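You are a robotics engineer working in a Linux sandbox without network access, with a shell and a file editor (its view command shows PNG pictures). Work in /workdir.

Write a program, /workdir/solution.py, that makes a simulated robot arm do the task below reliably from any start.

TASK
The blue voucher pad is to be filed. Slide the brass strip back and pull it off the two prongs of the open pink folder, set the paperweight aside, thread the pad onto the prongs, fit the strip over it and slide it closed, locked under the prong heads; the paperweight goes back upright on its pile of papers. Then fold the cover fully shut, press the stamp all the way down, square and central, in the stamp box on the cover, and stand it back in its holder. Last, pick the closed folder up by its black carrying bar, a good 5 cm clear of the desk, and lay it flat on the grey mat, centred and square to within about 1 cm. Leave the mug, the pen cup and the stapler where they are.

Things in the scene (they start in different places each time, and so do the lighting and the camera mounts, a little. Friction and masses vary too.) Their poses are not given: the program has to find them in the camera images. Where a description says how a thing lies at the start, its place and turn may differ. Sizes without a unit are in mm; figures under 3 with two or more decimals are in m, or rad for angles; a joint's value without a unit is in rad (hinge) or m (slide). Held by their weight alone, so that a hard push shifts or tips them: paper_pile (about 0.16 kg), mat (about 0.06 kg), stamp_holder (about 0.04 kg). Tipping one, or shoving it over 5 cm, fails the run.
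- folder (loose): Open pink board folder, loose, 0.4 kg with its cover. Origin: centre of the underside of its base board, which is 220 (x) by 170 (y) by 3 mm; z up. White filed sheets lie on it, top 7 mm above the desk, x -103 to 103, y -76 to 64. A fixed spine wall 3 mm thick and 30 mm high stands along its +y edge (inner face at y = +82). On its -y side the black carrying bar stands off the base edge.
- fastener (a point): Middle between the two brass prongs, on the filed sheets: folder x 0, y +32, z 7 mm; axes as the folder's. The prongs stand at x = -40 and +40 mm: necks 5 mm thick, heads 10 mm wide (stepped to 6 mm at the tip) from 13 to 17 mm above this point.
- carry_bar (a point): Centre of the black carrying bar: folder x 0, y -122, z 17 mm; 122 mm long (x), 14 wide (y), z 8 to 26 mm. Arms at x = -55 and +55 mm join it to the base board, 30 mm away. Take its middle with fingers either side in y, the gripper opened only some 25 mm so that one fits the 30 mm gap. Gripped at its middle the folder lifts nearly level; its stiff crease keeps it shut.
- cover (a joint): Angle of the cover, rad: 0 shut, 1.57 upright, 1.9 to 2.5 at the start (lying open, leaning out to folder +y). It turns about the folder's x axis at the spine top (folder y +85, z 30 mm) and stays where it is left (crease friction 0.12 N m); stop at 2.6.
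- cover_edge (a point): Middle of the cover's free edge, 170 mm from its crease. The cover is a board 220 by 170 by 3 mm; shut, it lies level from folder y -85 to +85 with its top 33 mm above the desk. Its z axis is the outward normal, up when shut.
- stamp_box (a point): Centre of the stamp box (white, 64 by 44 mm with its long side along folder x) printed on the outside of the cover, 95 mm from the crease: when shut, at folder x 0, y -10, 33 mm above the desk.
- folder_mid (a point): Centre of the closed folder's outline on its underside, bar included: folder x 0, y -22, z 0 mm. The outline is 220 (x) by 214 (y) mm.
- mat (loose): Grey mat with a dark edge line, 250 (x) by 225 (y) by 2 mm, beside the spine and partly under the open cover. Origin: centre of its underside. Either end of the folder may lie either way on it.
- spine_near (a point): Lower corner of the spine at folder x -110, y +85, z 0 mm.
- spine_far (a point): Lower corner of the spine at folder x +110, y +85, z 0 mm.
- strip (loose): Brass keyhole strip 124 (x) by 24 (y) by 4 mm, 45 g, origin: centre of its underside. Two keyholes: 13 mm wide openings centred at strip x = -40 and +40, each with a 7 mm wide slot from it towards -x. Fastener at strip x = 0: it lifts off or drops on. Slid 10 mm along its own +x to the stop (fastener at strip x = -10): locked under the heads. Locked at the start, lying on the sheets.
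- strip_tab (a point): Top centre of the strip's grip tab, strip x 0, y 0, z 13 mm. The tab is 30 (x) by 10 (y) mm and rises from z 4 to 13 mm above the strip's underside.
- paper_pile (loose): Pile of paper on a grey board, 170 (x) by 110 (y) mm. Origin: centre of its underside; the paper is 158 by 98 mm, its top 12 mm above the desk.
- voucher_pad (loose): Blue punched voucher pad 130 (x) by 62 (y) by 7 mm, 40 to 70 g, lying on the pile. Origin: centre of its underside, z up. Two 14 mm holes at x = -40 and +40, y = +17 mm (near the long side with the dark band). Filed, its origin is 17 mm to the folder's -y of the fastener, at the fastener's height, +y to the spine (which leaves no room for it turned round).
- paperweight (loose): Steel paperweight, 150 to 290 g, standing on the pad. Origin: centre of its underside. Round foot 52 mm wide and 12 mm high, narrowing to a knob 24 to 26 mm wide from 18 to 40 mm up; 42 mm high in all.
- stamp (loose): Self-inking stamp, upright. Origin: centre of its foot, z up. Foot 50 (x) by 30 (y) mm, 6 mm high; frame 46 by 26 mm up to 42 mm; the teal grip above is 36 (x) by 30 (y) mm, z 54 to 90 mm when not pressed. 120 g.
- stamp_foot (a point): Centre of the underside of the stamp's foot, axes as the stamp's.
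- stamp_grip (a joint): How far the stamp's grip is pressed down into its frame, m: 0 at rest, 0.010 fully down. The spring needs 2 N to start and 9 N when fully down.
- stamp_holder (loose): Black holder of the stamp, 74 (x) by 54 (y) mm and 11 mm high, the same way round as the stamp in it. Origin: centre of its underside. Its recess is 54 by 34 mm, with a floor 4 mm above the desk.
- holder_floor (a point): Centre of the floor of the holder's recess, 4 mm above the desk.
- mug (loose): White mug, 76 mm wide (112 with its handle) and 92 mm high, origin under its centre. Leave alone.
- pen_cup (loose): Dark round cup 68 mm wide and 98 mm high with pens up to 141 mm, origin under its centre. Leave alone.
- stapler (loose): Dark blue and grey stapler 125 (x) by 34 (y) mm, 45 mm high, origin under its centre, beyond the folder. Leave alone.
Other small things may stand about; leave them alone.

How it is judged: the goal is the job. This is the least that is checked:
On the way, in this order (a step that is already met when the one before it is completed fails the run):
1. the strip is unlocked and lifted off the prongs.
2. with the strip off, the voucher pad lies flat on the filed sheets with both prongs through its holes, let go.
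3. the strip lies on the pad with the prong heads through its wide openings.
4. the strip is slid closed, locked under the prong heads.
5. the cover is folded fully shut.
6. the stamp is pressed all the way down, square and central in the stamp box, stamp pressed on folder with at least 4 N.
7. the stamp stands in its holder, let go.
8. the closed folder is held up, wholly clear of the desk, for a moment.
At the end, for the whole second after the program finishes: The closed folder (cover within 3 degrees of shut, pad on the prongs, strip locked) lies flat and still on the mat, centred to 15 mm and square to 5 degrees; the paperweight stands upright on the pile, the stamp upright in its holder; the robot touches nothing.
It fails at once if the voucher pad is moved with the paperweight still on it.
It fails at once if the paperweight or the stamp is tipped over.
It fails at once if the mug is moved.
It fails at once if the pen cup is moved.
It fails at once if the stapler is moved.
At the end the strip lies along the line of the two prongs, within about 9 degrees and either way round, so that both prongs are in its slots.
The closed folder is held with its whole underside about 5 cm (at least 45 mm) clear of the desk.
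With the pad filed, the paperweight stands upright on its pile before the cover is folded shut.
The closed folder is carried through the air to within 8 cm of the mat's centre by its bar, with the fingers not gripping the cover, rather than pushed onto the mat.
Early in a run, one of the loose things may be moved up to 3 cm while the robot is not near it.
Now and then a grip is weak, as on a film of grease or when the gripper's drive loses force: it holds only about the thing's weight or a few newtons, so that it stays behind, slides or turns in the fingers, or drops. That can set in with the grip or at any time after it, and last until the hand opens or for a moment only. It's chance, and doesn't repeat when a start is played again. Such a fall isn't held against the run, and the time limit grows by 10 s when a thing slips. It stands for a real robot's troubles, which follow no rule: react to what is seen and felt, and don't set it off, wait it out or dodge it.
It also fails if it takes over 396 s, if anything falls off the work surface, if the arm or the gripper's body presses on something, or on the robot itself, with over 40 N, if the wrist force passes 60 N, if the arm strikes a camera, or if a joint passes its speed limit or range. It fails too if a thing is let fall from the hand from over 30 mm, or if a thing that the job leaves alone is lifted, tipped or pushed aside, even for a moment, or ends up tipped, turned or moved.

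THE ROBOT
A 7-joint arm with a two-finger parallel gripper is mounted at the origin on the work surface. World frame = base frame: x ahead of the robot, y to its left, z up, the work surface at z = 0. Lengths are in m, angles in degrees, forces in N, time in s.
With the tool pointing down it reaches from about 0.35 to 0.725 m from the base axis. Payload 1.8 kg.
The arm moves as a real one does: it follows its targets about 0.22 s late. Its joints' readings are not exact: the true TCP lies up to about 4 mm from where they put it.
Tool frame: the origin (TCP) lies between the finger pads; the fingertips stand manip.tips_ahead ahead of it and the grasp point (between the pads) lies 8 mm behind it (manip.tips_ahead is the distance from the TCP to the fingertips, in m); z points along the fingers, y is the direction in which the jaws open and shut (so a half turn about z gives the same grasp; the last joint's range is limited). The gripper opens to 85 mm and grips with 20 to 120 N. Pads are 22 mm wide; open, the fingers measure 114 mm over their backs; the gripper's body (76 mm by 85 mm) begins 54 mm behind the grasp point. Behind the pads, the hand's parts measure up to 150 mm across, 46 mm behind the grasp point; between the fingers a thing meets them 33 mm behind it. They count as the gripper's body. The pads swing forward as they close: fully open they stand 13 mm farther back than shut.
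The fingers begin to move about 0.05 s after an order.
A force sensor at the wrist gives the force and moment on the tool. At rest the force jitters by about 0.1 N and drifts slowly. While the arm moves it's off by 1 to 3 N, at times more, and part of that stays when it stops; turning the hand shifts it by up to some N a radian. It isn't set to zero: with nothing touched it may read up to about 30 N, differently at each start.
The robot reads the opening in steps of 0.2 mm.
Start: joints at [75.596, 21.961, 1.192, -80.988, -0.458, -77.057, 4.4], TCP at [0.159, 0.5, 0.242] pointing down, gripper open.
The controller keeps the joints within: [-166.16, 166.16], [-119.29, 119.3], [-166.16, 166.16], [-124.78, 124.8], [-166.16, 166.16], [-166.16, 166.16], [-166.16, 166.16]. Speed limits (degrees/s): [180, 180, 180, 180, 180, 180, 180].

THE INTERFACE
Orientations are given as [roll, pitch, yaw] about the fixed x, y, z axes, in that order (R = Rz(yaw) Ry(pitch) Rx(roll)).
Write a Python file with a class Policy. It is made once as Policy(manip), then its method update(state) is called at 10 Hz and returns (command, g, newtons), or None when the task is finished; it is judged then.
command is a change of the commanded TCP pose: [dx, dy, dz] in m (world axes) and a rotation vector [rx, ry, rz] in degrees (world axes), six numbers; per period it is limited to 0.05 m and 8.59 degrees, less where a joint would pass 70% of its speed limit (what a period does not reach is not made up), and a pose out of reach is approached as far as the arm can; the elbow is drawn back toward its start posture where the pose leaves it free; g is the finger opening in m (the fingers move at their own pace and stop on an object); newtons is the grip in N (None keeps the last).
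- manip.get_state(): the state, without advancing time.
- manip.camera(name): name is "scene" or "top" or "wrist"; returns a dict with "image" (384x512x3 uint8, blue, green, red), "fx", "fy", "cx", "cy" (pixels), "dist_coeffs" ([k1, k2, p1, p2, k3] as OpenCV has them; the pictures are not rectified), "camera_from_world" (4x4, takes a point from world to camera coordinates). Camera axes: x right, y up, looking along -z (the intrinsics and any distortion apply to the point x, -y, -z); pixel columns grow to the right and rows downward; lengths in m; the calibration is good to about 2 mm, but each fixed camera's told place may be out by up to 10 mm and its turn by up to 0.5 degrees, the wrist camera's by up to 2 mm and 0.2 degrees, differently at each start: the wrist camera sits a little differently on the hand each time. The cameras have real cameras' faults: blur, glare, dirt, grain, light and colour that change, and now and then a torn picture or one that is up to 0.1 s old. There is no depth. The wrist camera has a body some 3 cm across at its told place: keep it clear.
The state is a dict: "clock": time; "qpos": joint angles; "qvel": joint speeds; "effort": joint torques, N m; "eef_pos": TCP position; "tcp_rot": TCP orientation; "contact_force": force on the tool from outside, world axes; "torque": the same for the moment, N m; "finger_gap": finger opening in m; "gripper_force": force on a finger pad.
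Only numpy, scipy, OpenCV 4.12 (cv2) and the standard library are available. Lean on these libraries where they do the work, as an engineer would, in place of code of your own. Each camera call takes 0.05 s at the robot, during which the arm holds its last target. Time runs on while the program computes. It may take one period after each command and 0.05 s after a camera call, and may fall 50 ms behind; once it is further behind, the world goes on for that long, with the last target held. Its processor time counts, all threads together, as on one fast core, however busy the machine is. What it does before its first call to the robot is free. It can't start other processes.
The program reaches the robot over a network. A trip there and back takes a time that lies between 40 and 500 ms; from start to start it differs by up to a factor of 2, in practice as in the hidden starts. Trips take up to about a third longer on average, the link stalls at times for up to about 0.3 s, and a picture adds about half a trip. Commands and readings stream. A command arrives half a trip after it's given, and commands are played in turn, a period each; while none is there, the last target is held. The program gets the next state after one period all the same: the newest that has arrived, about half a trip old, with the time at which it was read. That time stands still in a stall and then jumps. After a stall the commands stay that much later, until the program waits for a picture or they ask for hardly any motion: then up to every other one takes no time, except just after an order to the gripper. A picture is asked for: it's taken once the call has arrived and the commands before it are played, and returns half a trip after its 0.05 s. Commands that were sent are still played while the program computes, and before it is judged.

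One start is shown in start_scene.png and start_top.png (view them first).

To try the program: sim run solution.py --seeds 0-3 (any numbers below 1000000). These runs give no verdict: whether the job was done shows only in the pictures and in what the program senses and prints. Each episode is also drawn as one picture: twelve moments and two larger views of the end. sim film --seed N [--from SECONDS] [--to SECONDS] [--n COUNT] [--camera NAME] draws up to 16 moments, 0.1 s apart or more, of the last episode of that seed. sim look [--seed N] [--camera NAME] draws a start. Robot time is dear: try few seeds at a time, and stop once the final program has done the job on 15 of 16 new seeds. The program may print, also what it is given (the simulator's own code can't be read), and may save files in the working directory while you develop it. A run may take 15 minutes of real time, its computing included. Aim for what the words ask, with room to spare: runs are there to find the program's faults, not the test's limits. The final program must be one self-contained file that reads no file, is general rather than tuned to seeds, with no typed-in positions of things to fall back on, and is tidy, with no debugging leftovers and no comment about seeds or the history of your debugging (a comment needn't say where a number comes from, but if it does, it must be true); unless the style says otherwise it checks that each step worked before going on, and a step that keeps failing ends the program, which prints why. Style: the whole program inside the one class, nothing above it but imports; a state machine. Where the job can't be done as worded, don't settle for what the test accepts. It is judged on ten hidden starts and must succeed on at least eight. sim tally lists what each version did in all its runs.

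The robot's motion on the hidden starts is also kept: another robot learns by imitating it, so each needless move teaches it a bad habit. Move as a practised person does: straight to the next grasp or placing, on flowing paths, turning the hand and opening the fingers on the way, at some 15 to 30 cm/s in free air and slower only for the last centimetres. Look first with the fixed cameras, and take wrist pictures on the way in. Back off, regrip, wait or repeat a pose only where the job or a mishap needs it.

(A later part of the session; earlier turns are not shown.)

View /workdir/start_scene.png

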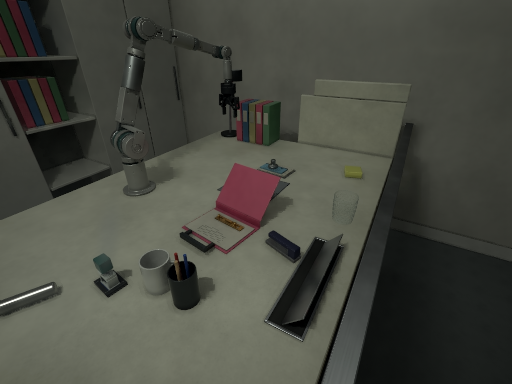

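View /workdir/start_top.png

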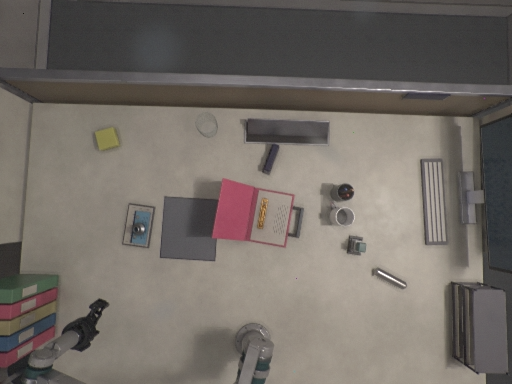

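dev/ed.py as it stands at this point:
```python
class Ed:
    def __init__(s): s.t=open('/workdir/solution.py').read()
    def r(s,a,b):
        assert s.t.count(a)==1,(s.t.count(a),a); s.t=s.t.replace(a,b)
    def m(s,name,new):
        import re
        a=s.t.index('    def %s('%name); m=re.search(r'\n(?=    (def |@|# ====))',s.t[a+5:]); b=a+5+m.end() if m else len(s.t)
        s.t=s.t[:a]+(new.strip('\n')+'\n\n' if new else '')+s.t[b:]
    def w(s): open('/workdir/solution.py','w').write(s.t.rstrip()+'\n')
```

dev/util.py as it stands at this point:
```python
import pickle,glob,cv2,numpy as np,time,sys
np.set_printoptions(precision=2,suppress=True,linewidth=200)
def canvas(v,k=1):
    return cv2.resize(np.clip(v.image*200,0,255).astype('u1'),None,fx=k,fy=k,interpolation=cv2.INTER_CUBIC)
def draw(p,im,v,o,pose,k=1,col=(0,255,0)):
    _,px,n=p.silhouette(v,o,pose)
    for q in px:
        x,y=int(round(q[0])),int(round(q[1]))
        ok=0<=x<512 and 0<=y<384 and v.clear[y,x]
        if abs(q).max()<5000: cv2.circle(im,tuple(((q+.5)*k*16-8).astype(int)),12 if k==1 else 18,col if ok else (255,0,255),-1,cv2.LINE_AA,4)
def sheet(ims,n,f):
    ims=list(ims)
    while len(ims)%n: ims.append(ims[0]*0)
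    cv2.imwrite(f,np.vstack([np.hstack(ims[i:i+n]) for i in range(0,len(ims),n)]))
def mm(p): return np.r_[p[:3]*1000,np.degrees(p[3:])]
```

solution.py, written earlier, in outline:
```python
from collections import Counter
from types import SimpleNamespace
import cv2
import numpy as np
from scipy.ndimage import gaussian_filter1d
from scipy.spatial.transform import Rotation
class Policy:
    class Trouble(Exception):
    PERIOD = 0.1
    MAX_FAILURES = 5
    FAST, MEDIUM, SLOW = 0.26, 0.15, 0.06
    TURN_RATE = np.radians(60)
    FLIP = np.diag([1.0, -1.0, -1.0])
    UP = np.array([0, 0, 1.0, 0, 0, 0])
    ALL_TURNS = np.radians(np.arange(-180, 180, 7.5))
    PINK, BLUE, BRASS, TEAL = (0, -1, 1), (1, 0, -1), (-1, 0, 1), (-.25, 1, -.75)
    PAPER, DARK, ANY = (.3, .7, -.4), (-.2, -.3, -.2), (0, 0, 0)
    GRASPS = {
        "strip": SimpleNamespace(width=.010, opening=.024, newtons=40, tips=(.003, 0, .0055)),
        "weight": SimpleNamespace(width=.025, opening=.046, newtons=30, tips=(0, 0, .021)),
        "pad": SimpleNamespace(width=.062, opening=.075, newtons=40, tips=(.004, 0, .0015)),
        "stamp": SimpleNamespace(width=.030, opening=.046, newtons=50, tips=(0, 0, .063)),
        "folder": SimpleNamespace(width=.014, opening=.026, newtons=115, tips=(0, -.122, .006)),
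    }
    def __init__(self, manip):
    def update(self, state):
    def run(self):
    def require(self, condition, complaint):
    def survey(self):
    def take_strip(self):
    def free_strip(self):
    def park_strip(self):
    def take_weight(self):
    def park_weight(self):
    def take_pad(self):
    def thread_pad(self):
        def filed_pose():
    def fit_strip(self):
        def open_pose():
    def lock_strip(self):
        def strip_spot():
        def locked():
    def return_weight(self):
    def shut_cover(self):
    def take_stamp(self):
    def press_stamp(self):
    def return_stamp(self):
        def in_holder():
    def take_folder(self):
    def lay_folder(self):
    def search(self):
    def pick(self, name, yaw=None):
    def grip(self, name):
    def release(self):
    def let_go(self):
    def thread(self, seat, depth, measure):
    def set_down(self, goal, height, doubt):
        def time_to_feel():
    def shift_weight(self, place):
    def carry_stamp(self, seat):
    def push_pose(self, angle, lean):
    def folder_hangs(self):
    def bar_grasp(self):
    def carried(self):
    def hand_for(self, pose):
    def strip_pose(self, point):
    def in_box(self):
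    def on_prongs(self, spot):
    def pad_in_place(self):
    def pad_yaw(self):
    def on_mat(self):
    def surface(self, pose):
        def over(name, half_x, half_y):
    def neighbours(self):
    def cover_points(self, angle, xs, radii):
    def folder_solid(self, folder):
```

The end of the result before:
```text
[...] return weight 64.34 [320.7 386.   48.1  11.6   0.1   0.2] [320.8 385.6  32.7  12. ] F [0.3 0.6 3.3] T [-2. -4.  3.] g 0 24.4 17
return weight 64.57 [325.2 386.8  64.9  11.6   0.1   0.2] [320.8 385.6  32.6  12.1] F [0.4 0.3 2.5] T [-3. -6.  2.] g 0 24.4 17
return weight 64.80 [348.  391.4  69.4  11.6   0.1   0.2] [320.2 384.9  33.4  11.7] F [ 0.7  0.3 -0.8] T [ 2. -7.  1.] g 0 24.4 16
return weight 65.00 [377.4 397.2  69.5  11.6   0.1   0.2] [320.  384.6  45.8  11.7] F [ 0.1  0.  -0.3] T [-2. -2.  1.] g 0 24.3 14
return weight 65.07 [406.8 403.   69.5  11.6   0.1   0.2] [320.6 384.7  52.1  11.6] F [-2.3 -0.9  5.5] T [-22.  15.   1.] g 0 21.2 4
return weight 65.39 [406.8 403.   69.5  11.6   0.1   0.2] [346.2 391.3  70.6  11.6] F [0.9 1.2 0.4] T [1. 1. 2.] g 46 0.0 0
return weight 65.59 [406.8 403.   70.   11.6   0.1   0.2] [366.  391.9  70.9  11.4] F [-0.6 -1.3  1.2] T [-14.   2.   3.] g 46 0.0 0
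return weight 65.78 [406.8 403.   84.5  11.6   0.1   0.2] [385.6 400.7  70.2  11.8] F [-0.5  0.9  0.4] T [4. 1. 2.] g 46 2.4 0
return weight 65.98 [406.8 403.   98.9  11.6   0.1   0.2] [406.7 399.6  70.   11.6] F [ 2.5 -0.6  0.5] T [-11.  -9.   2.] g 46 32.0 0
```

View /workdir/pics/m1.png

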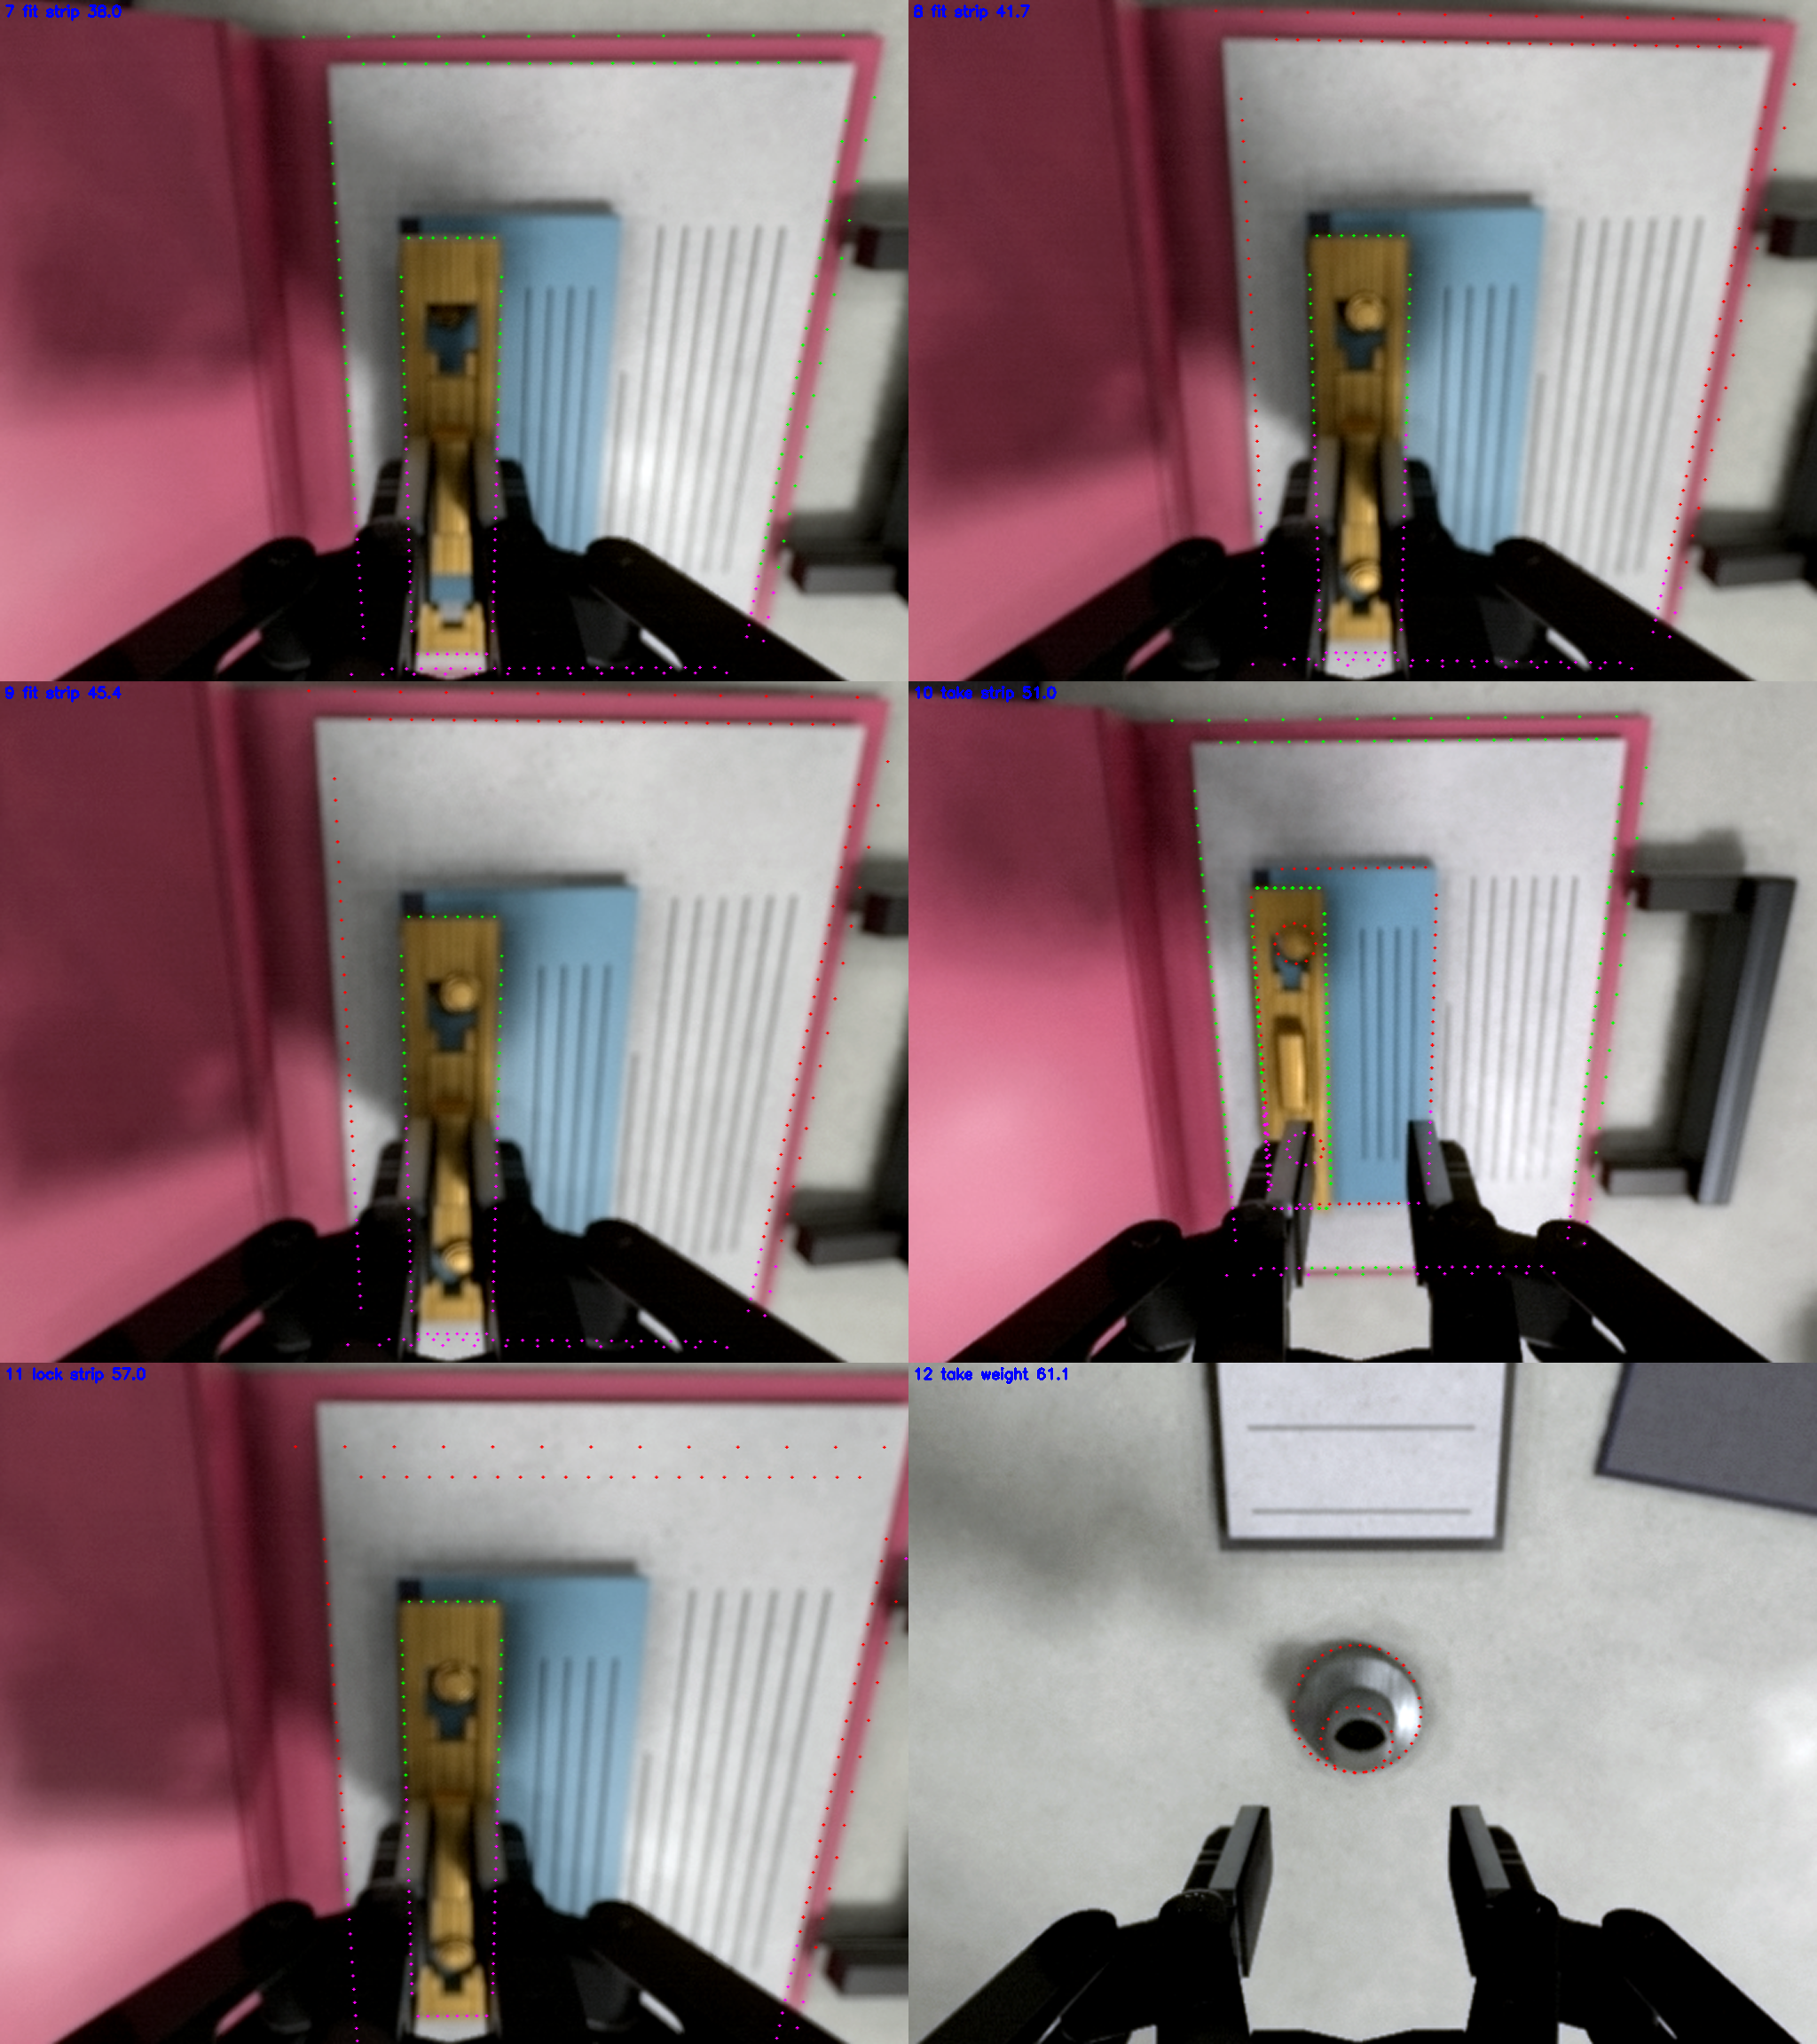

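```bash
cd /workdir && cat > dev/e27.py <<'E'
from ed import *
e=Ed()
e.r('''        Returns the pose and the share of the visible outline that lies on an edge.
''','''        Returns the pose and its quality: the share of the visible outline that lies on an edge,
        marked down if the ends, or the sides, are mostly off theirs.
''')
e.r('''        return pose, float(np.mean((abs(offset - slopes @ change) < 1.5) & (trust > .2)))
''','''        on_edge = (abs(offset - slopes @ change) < 1.5) & (trust > .2)
        shares = [np.average(on_edge, weights=facing) for facing in outline[seen, 6:8].T ** 2 if facing.sum() > 3]
        return pose, min(on_edge.mean(), 1.6 * min(shares, default=1))
''')
e.r("self.see_open_folder(view, .008, 0, depth=0 if self.filed else .005)","self.see_open_folder(view, .02, .04, depth=0 if self.filed else .005)")
e.r('''"open folder", depth=depth)''','''"open folder", depth=depth, least=.62)''')
e.r('''        return self.filed and self.pad_in_place()
''','''            if self.pad_in_place():
                self.poses["pad"][2] = folder[2] + .007
        return self.filed and self.pad_in_place()
''')
e.r('''            if short < .4 * depth:
                self.held[2] -= 0 if free else max(short, 0)
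                return
''','''            if short < depth - .004:
                self.slid |= short > .002
                return
''')
e.r('''        yield from self.thread(open_pose, .010, self.see_fastener)
        return "lock strip"
''','''        yield from self.thread(open_pose, .010, self.see_fastener)
        if not self.slid:
            return "lock strip"
        yield from self.release()
        self.unsure.add("strip")
        return "take strip"
''')
e.r('''        """Lower the strip's wide openings over the prong heads, onto the pad."""''','''        """Lower the strip's wide openings over the prong heads, onto the pad; regrip it if it has slid."""''')
e.r('''        self.poses[self.wanted], self.held = self.carried(), None
''','''        self.poses[self.wanted], self.held = self.carried(), None
        if self.slid and self.wanted != "folder":
            self.poses[self.wanted][2] = self.surface(self.poses[self.wanted])
''')
e.r("(tick + 1) * self.PERIOD > times[1] + blend / 2:","tick * self.PERIOD > times[1] + blend / 2 + self.LAG:")
e.r("    PERIOD = 0.1\n","    PERIOD, LAG = 0.1, 0.22\n")
e.r('''        """Flow through (pose, speed) legs with rounded corners, or `until` that holds; open to `gap` on the way."""''',
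'''        """Flow through (pose, speed) legs with rounded corners, stopping early once `until` holds.

        The fingers take the opening `gap` when the arm has done the first leg.
        """''')
e.r('''        start, goal = self.unwound(self.hand + rise * self.UP), self.unwound(goal)
''','''        rise = max(rise, .025 if self.hand[2] < .06 else 0)
        start, goal = self.unwound(self.hand + rise * self.UP), self.unwound(goal)
''')
e.r("+ .03 * self.UP, rise=.025, radius=.07)","+ .03 * self.UP, radius=.07)")
e.w()
E
python3 dev/e27.py; cat > dev/requal.py <<'E'
from util import *
sys.path.insert(0,'.')
from solution import Policy
from types import SimpleNamespace as NS
from collections import defaultdict
p=Policy(NS(tips_ahead=.011));R=defaultdict(list)
for f in sorted(glob.glob('data/run_*'))[6:]:
    L,V=pickle.load(open(f,'rb'))
    for i,r in enumerate(V):
        if not r['fits']: continue
        v=p.develop(r['shot'])
        for n,g,q,ql,fr,cl in r['fits']:
            if n not in p.outlines: continue
            p.place_camera(v,fr);v.clear=np.unpackbits(cl).reshape(384,512)
            new=p.fit(v,p.outlines[n],q,[1e-5,1e-5,0,0,0,0],(3,) if v.eye[2]<1 else (2,))[1]
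            R[n,r['name'],v.eye[2]>1].append((round(new,2),round(ql,2),f[13:18],i))
for k in sorted(R): print(k,len(R[k]),' '.join('%.2f/%.2f(%s:%d)'%x for x in sorted(R[k])[:5]))
E
python3 dev/requal.py
```

```text
('fingers', 'survey', np.False_) 16 1.00/1.00(02097:0) 1.00/1.00(02117:0) 1.00/1.00(02120:0) 1.00/1.00(02296:0) 1.00/1.00(19956:0)
('holder', 'return stamp', np.False_) 18 0.42/0.56(83693:15) 0.51/0.82(88844:19) 0.66/0.95(88844:17) 0.67/0.95(88844:16) 0.67/0.96(88844:15)
('mat', 'lay folder', np.False_) 14 1.00/1.00(02097:21) 1.00/1.00(02117:17) 1.00/1.00(02296:17) 1.00/1.00(20428:21) 1.00/1.00(20455:17)
('mat', 'take stamp', np.True_) 14 0.95/0.95(88252:13) 1.00/1.00(02097:17) 1.00/1.00(02117:13) 1.00/1.00(02296:13) 1.00/1.00(20428:17)
('open folder', 'fit strip', np.False_) 19 0.56/0.56(02097:9) 0.57/0.56(02097:8) 0.98/0.98(87943:9) 0.98/0.98(87943:10) 0.99/0.99(87943:11)
('open folder', 'free strip', np.False_) 16 1.00/1.00(02097:3) 1.00/1.00(02117:3) 1.00/1.00(02120:3) 1.00/1.00(02296:3) 1.00/1.00(19956:3)
('open folder', 'lock strip', np.False_) 19 0.00/0.60(02097:11) 0.95/0.95(88252:8) 0.99/0.99(87943:16) 1.00/1.00(02117:8) 1.00/1.00(02296:8)
('open folder', 'shut cover', np.True_) 29 0.93/0.93(83633:11) 0.96/0.96(20455:11) 0.99/0.98(87943:19) 0.99/0.99(19956:12) 0.99/0.99(19956:14)
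('open folder', 'survey', np.True_) 16 0.96/0.95(20455:1) 0.98/0.97(20428:1) 0.99/0.99(83633:1) 1.00/1.00(02097:1) 1.00/1.00(02117:1)
('open folder', 'take strip', np.False_) 45 0.30/0.44(02120:14) 0.39/0.48(02120:12) 0.44/0.48(02120:13) 0.64/0.65(02120:6) 0.75/0.75(02120:7)
('open folder', 'thread pad', np.False_) 16 0.94/0.94(88252:5) 0.97/0.97(87943:6) 0.99/0.99(02296:5) 1.00/1.00(02097:5) 1.00/1.00(02117:5)
('pad', 'survey', np.True_) 16 0.85/0.85(19956:1) 0.86/0.86(02296:1) 0.86/0.86(83693:1) 0.89/0.89(20428:1) 0.89/0.89(83714:1)
('pad', 'take pad', np.False_) 2 0.94/0.94(87943:5) 0.98/0.98(87943:5)
('pad', 'take strip', np.False_) 22 0.54/0.54(87943:12) 0.56/0.56(02097:10) 0.69/0.69(20428:11) 0.74/0.74(87943:14) 0.85/0.85(20588:6)
('pad', 'take weight', np.False_) 16 0.83/0.83(20588:4) 0.86/0.86(02120:4) 0.86/0.86(83714:5) 0.88/0.88(83693:4) 0.89/0.89(88844:4)
('pad', 'thread pad', np.False_) 16 0.71/0.71(87943:6) 0.76/0.76(02117:5) 0.78/0.78(20428:5) 0.80/0.80(20588:5) 0.81/0.81(02097:5)
('pen cup', 'shut cover', np.True_) 14 0.91/0.91(87943:19) 0.91/0.91(88252:11) 0.94/0.94(02097:15) 0.94/0.94(83693:11) 0.94/0.94(83714:13)
('pen cup', 'take folder', np.False_) 15 0.00/0.00(02097:20) 0.00/0.00(02117:16) 0.00/0.00(02296:16) 0.00/0.00(20455:16) 0.00/0.00(87943:24)
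('pile', 'survey', np.True_) 16 0.66/0.66(88804:1) 0.69/0.69(02120:1) 0.74/0.74(83714:1) 0.75/0.75(83648:1) 0.77/0.77(02117:1)
('pile', 'take weight', np.False_) 16 0.81/0.81(83633:4) 0.83/0.83(88804:4) 0.84/0.84(87943:4) 0.85/0.85(20428:4) 0.86/0.86(02120:4)
('recess', 'return stamp', np.False_) 7 0.78/0.78(83693:15) 0.91/0.91(83633:15) 1.00/1.00(02097:19) 1.00/1.00(02117:15) 1.00/1.00(02296:15)
('shut folder', 'lay folder', np.False_) 14 0.92/0.92(20455:17) 0.93/0.93(88804:17) 0.98/0.98(20428:21) 0.99/0.99(83633:17) 1.00/1.00(02097:21)
('shut folder', 'press stamp', np.False_) 14 0.96/0.96(20455:14) 1.00/1.00(02097:18) 1.00/1.00(02117:14) 1.00/1.00(02296:14) 1.00/1.00(20428:18)
('shut folder', 'take folder', np.False_) 15 0.98/0.98(02296:16) 1.00/1.00(02097:20) 1.00/1.00(02117:16) 1.00/1.00(20428:20) 1.00/1.00(20455:16)
('shut folder', 'take stamp', np.True_) 14 1.00/1.00(02097:17) 1.00/1.00(02117:13) 1.00/1.00(02296:13) 1.00/1.00(20428:17) 1.00/1.00(20455:13)
('stamp', 'press stamp', np.False_) 14 0.74/0.74(20588:15) 0.84/0.84(88804:14) 0.86/0.86(02097:18) 0.88/0.88(02117:14) 0.88/0.88(20455:14)
('stamp', 'return stamp', np.False_) 18 0.51/0.51(88844:19) 0.51/0.51(88844:19) 0.70/0.70(20428:19) 0.72/0.72(02296:15) 0.79/0.79(83714:17)
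('stamp', 'take stamp', np.False_) 1 0.64/0.64(88844:18)
('stamp from above', 'shut cover', np.True_) 29 0.38/0.40(19956:25) 0.38/0.44(19956:13) 0.38/0.44(19956:19) 0.38/0.45(19956:15) 0.38/0.45(19956:17)
('stamp in holder', 'take stamp', np.False_) 14 0.69/0.69(87943:20) 0.75/0.78(20428:16) 0.78/0.78(83693:12) 0.79/0.79(02117:12) 0.80/0.80(88252:12)
('strip', 'fit strip', np.False_) 19 0.91/0.91(02097:9) 0.94/0.94(87943:10) 0.94/0.94(87943:11) 1.00/1.00(02097:7) 1.00/1.00(02097:8)
('strip', 'free strip', np.False_) 16 0.81/0.81(20588:3) 0.97/0.97(02117:3) 1.00/1.00(02097:3) 1.00/1.00(02120:3) 1.00/1.00(02296:3)
('strip', 'lock strip', np.False_) 19 0.80/0.80(20455:8) 0.83/0.83(02097:11) 1.00/1.00(02117:8) 1.00/1.00(02296:8) 1.00/1.00(19956:8)
('strip', 'search', np.False_) 7 0.00/0.36(02120:15) 0.00/0.37(02120:16) 0.00/0.37(02120:17) 0.30/0.50(02120:10) 0.40/0.47(02120:9)
('strip', 'take strip', np.False_) 51 0.28/0.29(02120:7) 0.29/0.27(02120:8) 0.29/0.29(02120:6) 0.85/0.85(02097:10) 0.85/0.85(02097:10)
('weight', 'return weight', np.False_) 15 0.52/0.52(83648:11) 0.53/0.53(87943:18) 0.57/0.57(88844:10) 0.58/0.57(02097:14) 0.58/0.58(83714:12)
('weight', 'take weight', np.False_) 35 0.45/0.42(02117:4) 0.45/0.45(02120:4) 0.49/0.51(88844:4) 0.50/0.50(83648:4) 0.52/0.52(02097:13)
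```

```bash
cd /workdir && cat > dev/crop.py <<'E'
from util import *
sys.path.insert(0,'.')
from solution import Policy
from types import SimpleNamespace as NS
p=Policy(NS(tips_ahead=.011));ims=[]
for a in sys.argv[2:]:
    id,i=a.split(':');L,V=pickle.load(open(glob.glob('data/run_*%s.pkl'%id)[0],'rb'));r=V[int(i)];v=p.develop(r['shot']);im=canvas(v,4)
    n,g,q,ql,fr,cl=[x for x in r['fits'] if x[0]==sys.argv[1]][-1];p.place_camera(v,fr);v.clear=np.unpackbits(cl).reshape(384,512)
    print(a,[(x[0],round(x[3],2),mm(x[2])[:4]) for x in r['fits']])
    draw(p,im,v,p.outlines[n],q,4);c=(p.project(v,q[:3]+[0,0,.015])*4).astype(int);ims.append(im[c[1]-240:c[1]+240,c[0]-240:c[0]+240])
sheet(ims,4,'pics/m1.png')
E
python3 dev/crop.py holder 83693:15 83633:15; cp pics/m1.png pics/m2.png; python3 dev/crop.py weight 02117:4 02120:4 88844:4 83648:4 02097:13 83648:11 87943:18 88844:10
```

View /workdir/pics/m1.png

View /workdir/pics/m2.png

```text
83693:15 [('stamp', 0.91, array([  0.96,   0.  , -73.22,   0.  ])), ('recess', 0.78, array([ 353.32, -377.73,   -0.26,   18.84])), ('holder', 0.56, array([ 353.29, -377.71,   -0.26,   18.83])), ('holder', 0.85, array([ 354.8 , -377.13,   -0.26,   18.76]))]
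83633:15 [('stamp', 1.0, array([  0.54,   0.  , -73.93,   0.  ])), ('recess', 0.91, array([ 302.97, -309.02,   -0.25,    1.87])), ('holder', 0.84, array([ 302.98, -308.99,   -0.25,    1.84]))]
02117:4 [('pad', 0.91, array([566.71, 384.74,  11.68,   0.94])), ('pile', 0.91, array([573.61, 390.29,  -0.14,  -1.67])), ('weight', 0.42, array([585.54, 382.48,  18.82,   0.94]))]
02120:4 [('pad', 0.86, array([446.53, 518.37,  11.5 ,  17.76])), ('pile', 0.86, array([455.  , 518.01,   0.38,  12.26])), ('weight', 0.45, array([427.98, 516.54,  19.16,  17.76]))]
88844:4 [('pad', 0.89, array([407.2 , 457.02,  11.11,   2.36])), ('pile', 0.89, array([412.14, 451.55,  -0.07,   3.93])), ('weight', 0.51, array([390.84, 450.62,  18.73,   2.36]))]
83648:4 [('pad', 0.91, array([411.92, 395.98,  11.06,  10.79])), ('pile', 0.91, array([419.73, 399.76,  -0.37,   4.73])), ('weight', 0.5, array([402.11, 396.21,  18.49,  10.79]))]
02097:13 [('weight', 0.52, array([319.82, 385.96,   0.32,  11.75]))]
83648:11 [('weight', 0.52, array([418.57, 403.47,  12.33,   4.73]))]
87943:18 [('weight', 0.53, array([384.11, 435.7 ,  12.89,  -7.02]))]
88844:10 [('weight', 0.57, array([412.49, 451.68,  12.93,   3.93]))]
```

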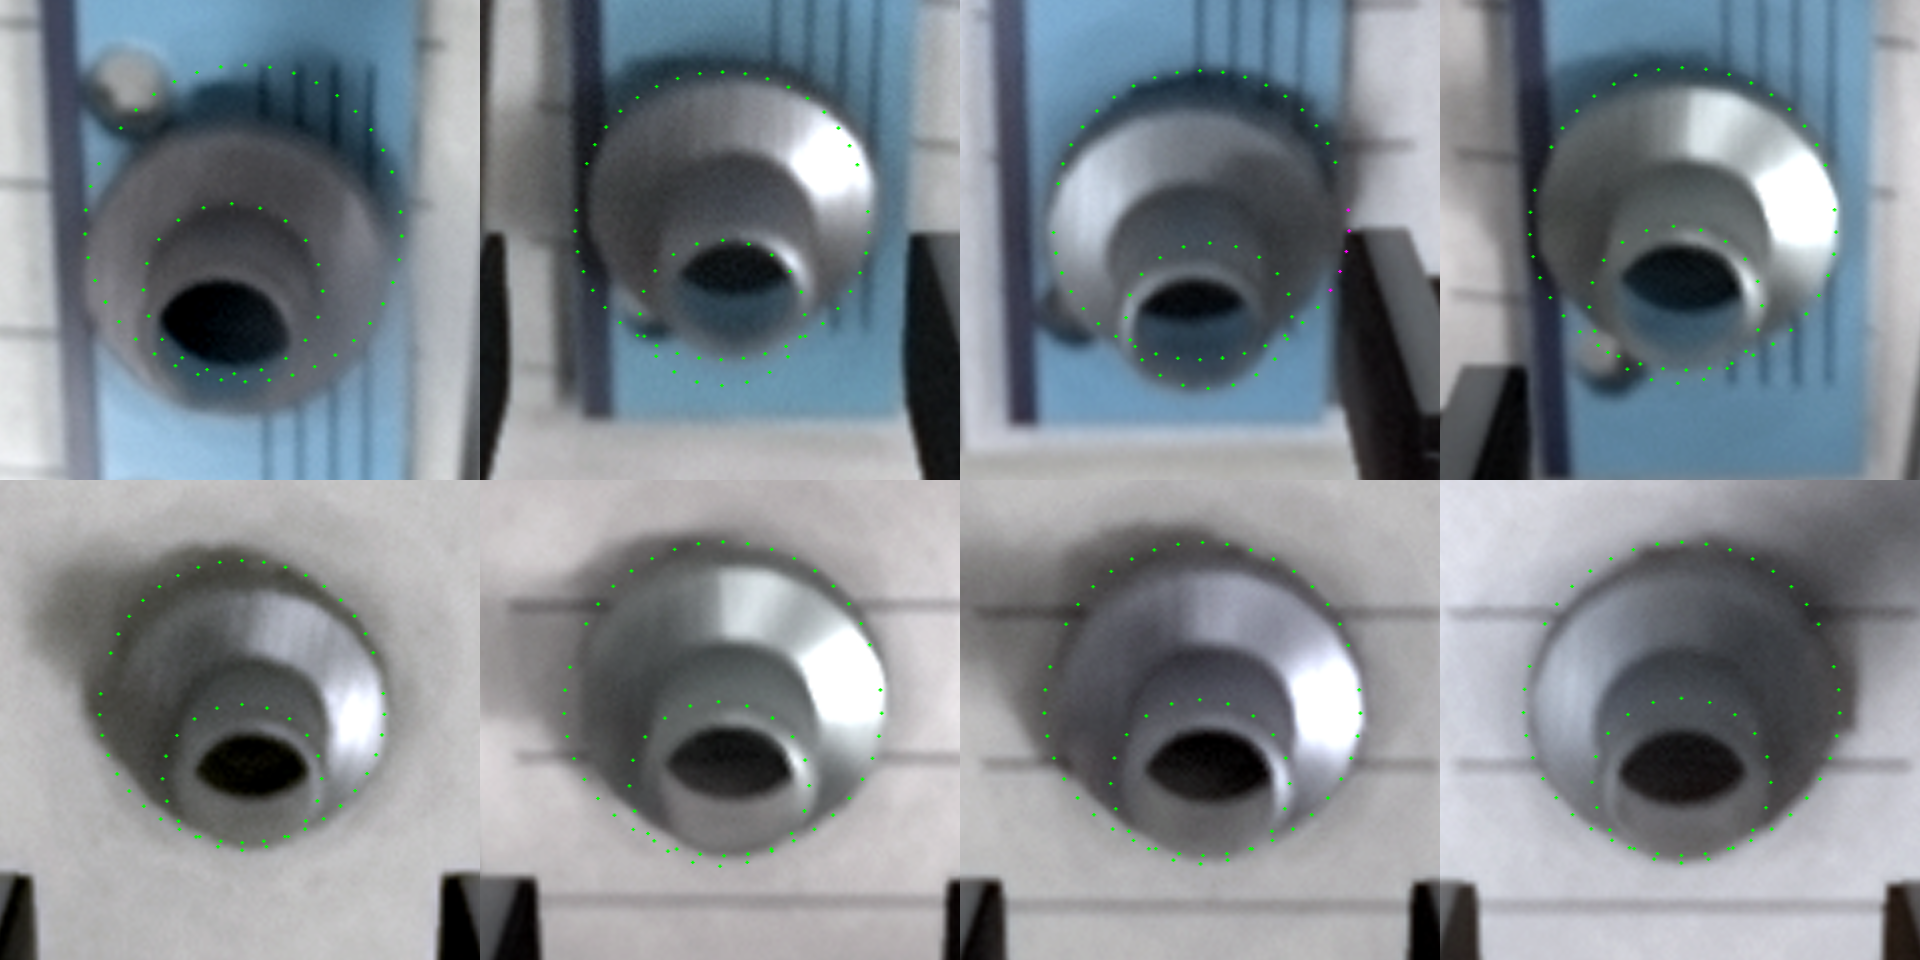

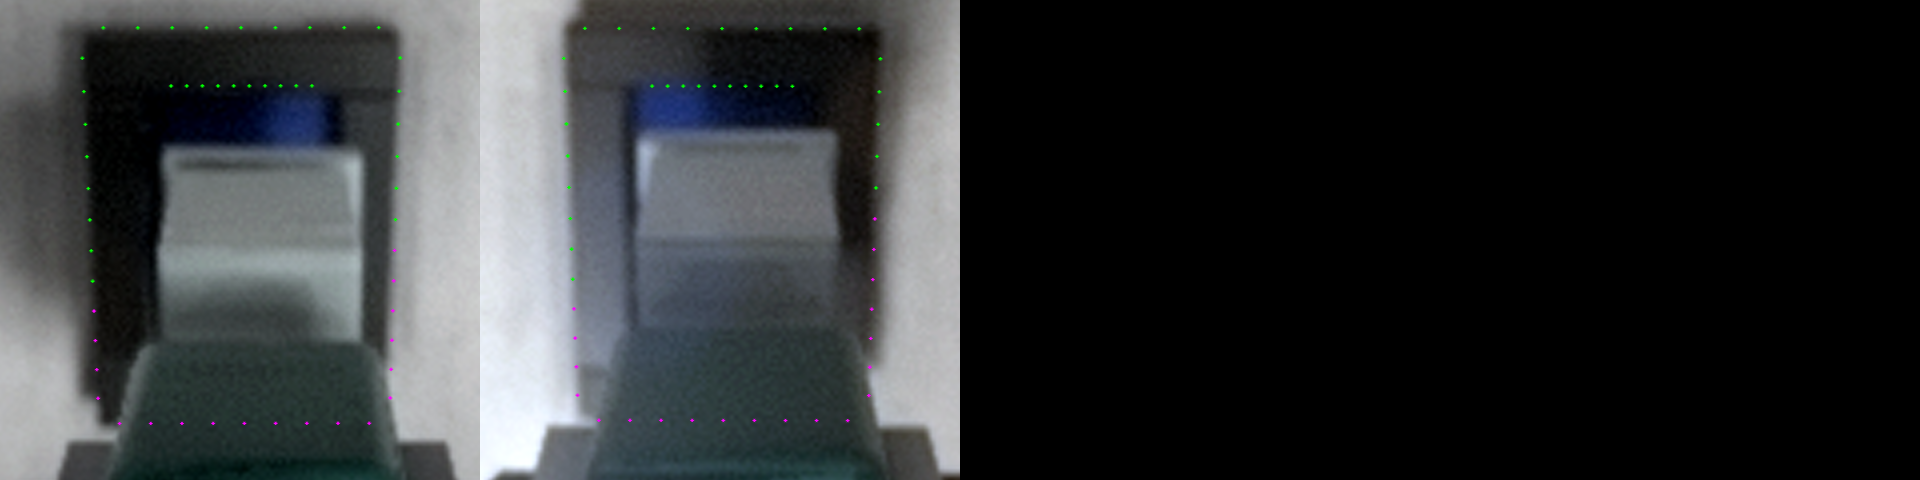

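```bash
cd /workdir && cat > dev/t12.py <<'E'
from util import *
sys.path.insert(0,'.')
from solution import Policy
from types import SimpleNamespace as NS
p=Policy(NS(tips_ahead=.011));W=[]
for f in sorted(glob.glob('data/run_*'))[6:]:
    L,V=pickle.load(open(f,'rb'))
    for i,r in enumerate(V):
        w=[x for x in r['fits'] if x[0]=='weight']
        if w:
            n,g,q,ql,fr,cl=w[-1];v=p.develop(r['shot']);p.place_camera(v,fr);v.clear=np.unpackbits(cl).reshape(384,512);W.append((v,q,ql,f[13:18],i))
def run(z1,r1,z2,r2,wall,show=False):
    p.outlines['weight']=np.vstack([p.ring(0,0,z1,r1,p.ANY,0,36),p.ring(0,0,z2,r2,p.ANY,wall,24)]);out=[];ims=[]
    for v,q,ql,f,i in W:
        g=p.scan(v,p.outlines['weight'],[q+[.011,-.007,0,0,0,0]],.045 if show else .02,.002)[0];a,s=p.fit(v,p.outlines['weight'],g,[.01,.01,0,0,0,0],(4,3,3));out.append((s,*(a-q)[:2]*1000))
        if show:
            im=canvas(v,2);draw(p,im,v,p.outlines['weight'],a,2);c=(p.project(v,q[:3]+[0,0,.015])*2).astype(int);im=im[c[1]-110:c[1]+110,c[0]-110:c[0]+110].copy();cv2.putText(im,'%.2f'%s,(2,14),0,.5,(0,0,255),1);ims.append(im)
    o=np.array(out);print(z1,r1,z2,r2,wall,'q mean %.2f min %.2f'%(o[:,0].mean(),o[:,0].min()),o[:,1:].mean(0),o[:,1:].std(0))
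    if show: sheet(ims,10,'pics/m1.png')
if len(sys.argv)>1: run(*map(float,sys.argv[1:]),True)
else:
  for z1,r1 in ((.012,.025),(.010,.025),(.008,.025),(.012,.024),(.010,.026)):
    for z2,r2,wall in ((.039,.0125,.02),(.039,.012,.017),(.039,.012,.021),(.039,.013,.017)): run(z1,r1,z2,r2,wall)
E
python3 dev/t12.py
```

```text
0.012 0.025 0.039 0.0125 0.02 q mean 0.67 min 0.45 [0.83 0.02] [3.28 1.27]
0.012 0.025 0.039 0.012 0.017 q mean 0.74 min 0.45 [ 0.02 -0.28] [2.5  1.07]
0.012 0.025 0.039 0.012 0.021 q mean 0.70 min 0.40 [ 0.24 -0.13] [2.81 1.  ]
0.012 0.025 0.039 0.013 0.017 q mean 0.65 min 0.45 [ 1.15 -0.05] [3.57 1.06]
0.01 0.025 0.039 0.0125 0.02 q mean 0.67 min 0.42 [ 0.19 -0.04] [3.38 1.3 ]
0.01 0.025 0.039 0.012 0.017 q mean 0.72 min 0.45 [-0.09 -0.3 ] [3.03 1.16]
0.01 0.025 0.039 0.012 0.021 q mean 0.71 min 0.43 [-0.1  -0.16] [3.11 1.23]
0.01 0.025 0.039 0.013 0.017 q mean 0.64 min 0.47 [ 0.74 -0.06] [3.5  1.33]
0.008 0.025 0.039 0.0125 0.02 q mean 0.63 min 0.45 [0.41 0.05] [4.01 1.39]
0.008 0.025 0.039 0.012 0.017 q mean 0.65 min 0.42 [ 0.29 -0.13] [3.91 1.35]
0.008 0.025 0.039 0.012 0.021 q mean 0.66 min 0.38 [ 0.27 -0.21] [3.94 1.37]
0.008 0.025 0.039 0.013 0.017 q mean 0.61 min 0.35 [0.8  0.06] [3.78 1.47]
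0.012 0.024 0.039 0.0125 0.02 q mean 0.56 min 0.40 [ 2.27 -0.24] [3.76 1.52]
0.012 0.024 0.039 0.012 0.017 q mean 0.61 min 0.33 [ 0.4  -0.44] [3.03 1.37]
0.012 0.024 0.039 0.012 0.021 q mean 0.58 min 0.37 [ 0.87 -0.19] [3.18 1.62]
0.012 0.024 0.039 0.013 0.017 q mean 0.56 min 0.37 [ 1.8  -0.21] [4.02 1.52]
0.01 0.026 0.039 0.0125 0.02 q mean 0.61 min 0.37 [ 0.21 -0.2 ] [2.87 1.05]
0.01 0.026 0.039 0.012 0.017 q mean 0.64 min 0.40 [-0.3  -0.17] [2.25 0.9 ]
0.01 0.026 0.039 0.012 0.021 q mean 0.62 min 0.38 [ 0.05 -0.18] [2.69 1.  ]
0.01 0.026 0.039 0.013 0.017 q mean 0.60 min 0.42 [ 0.93 -0.2 ] [3.02 1.12]
```

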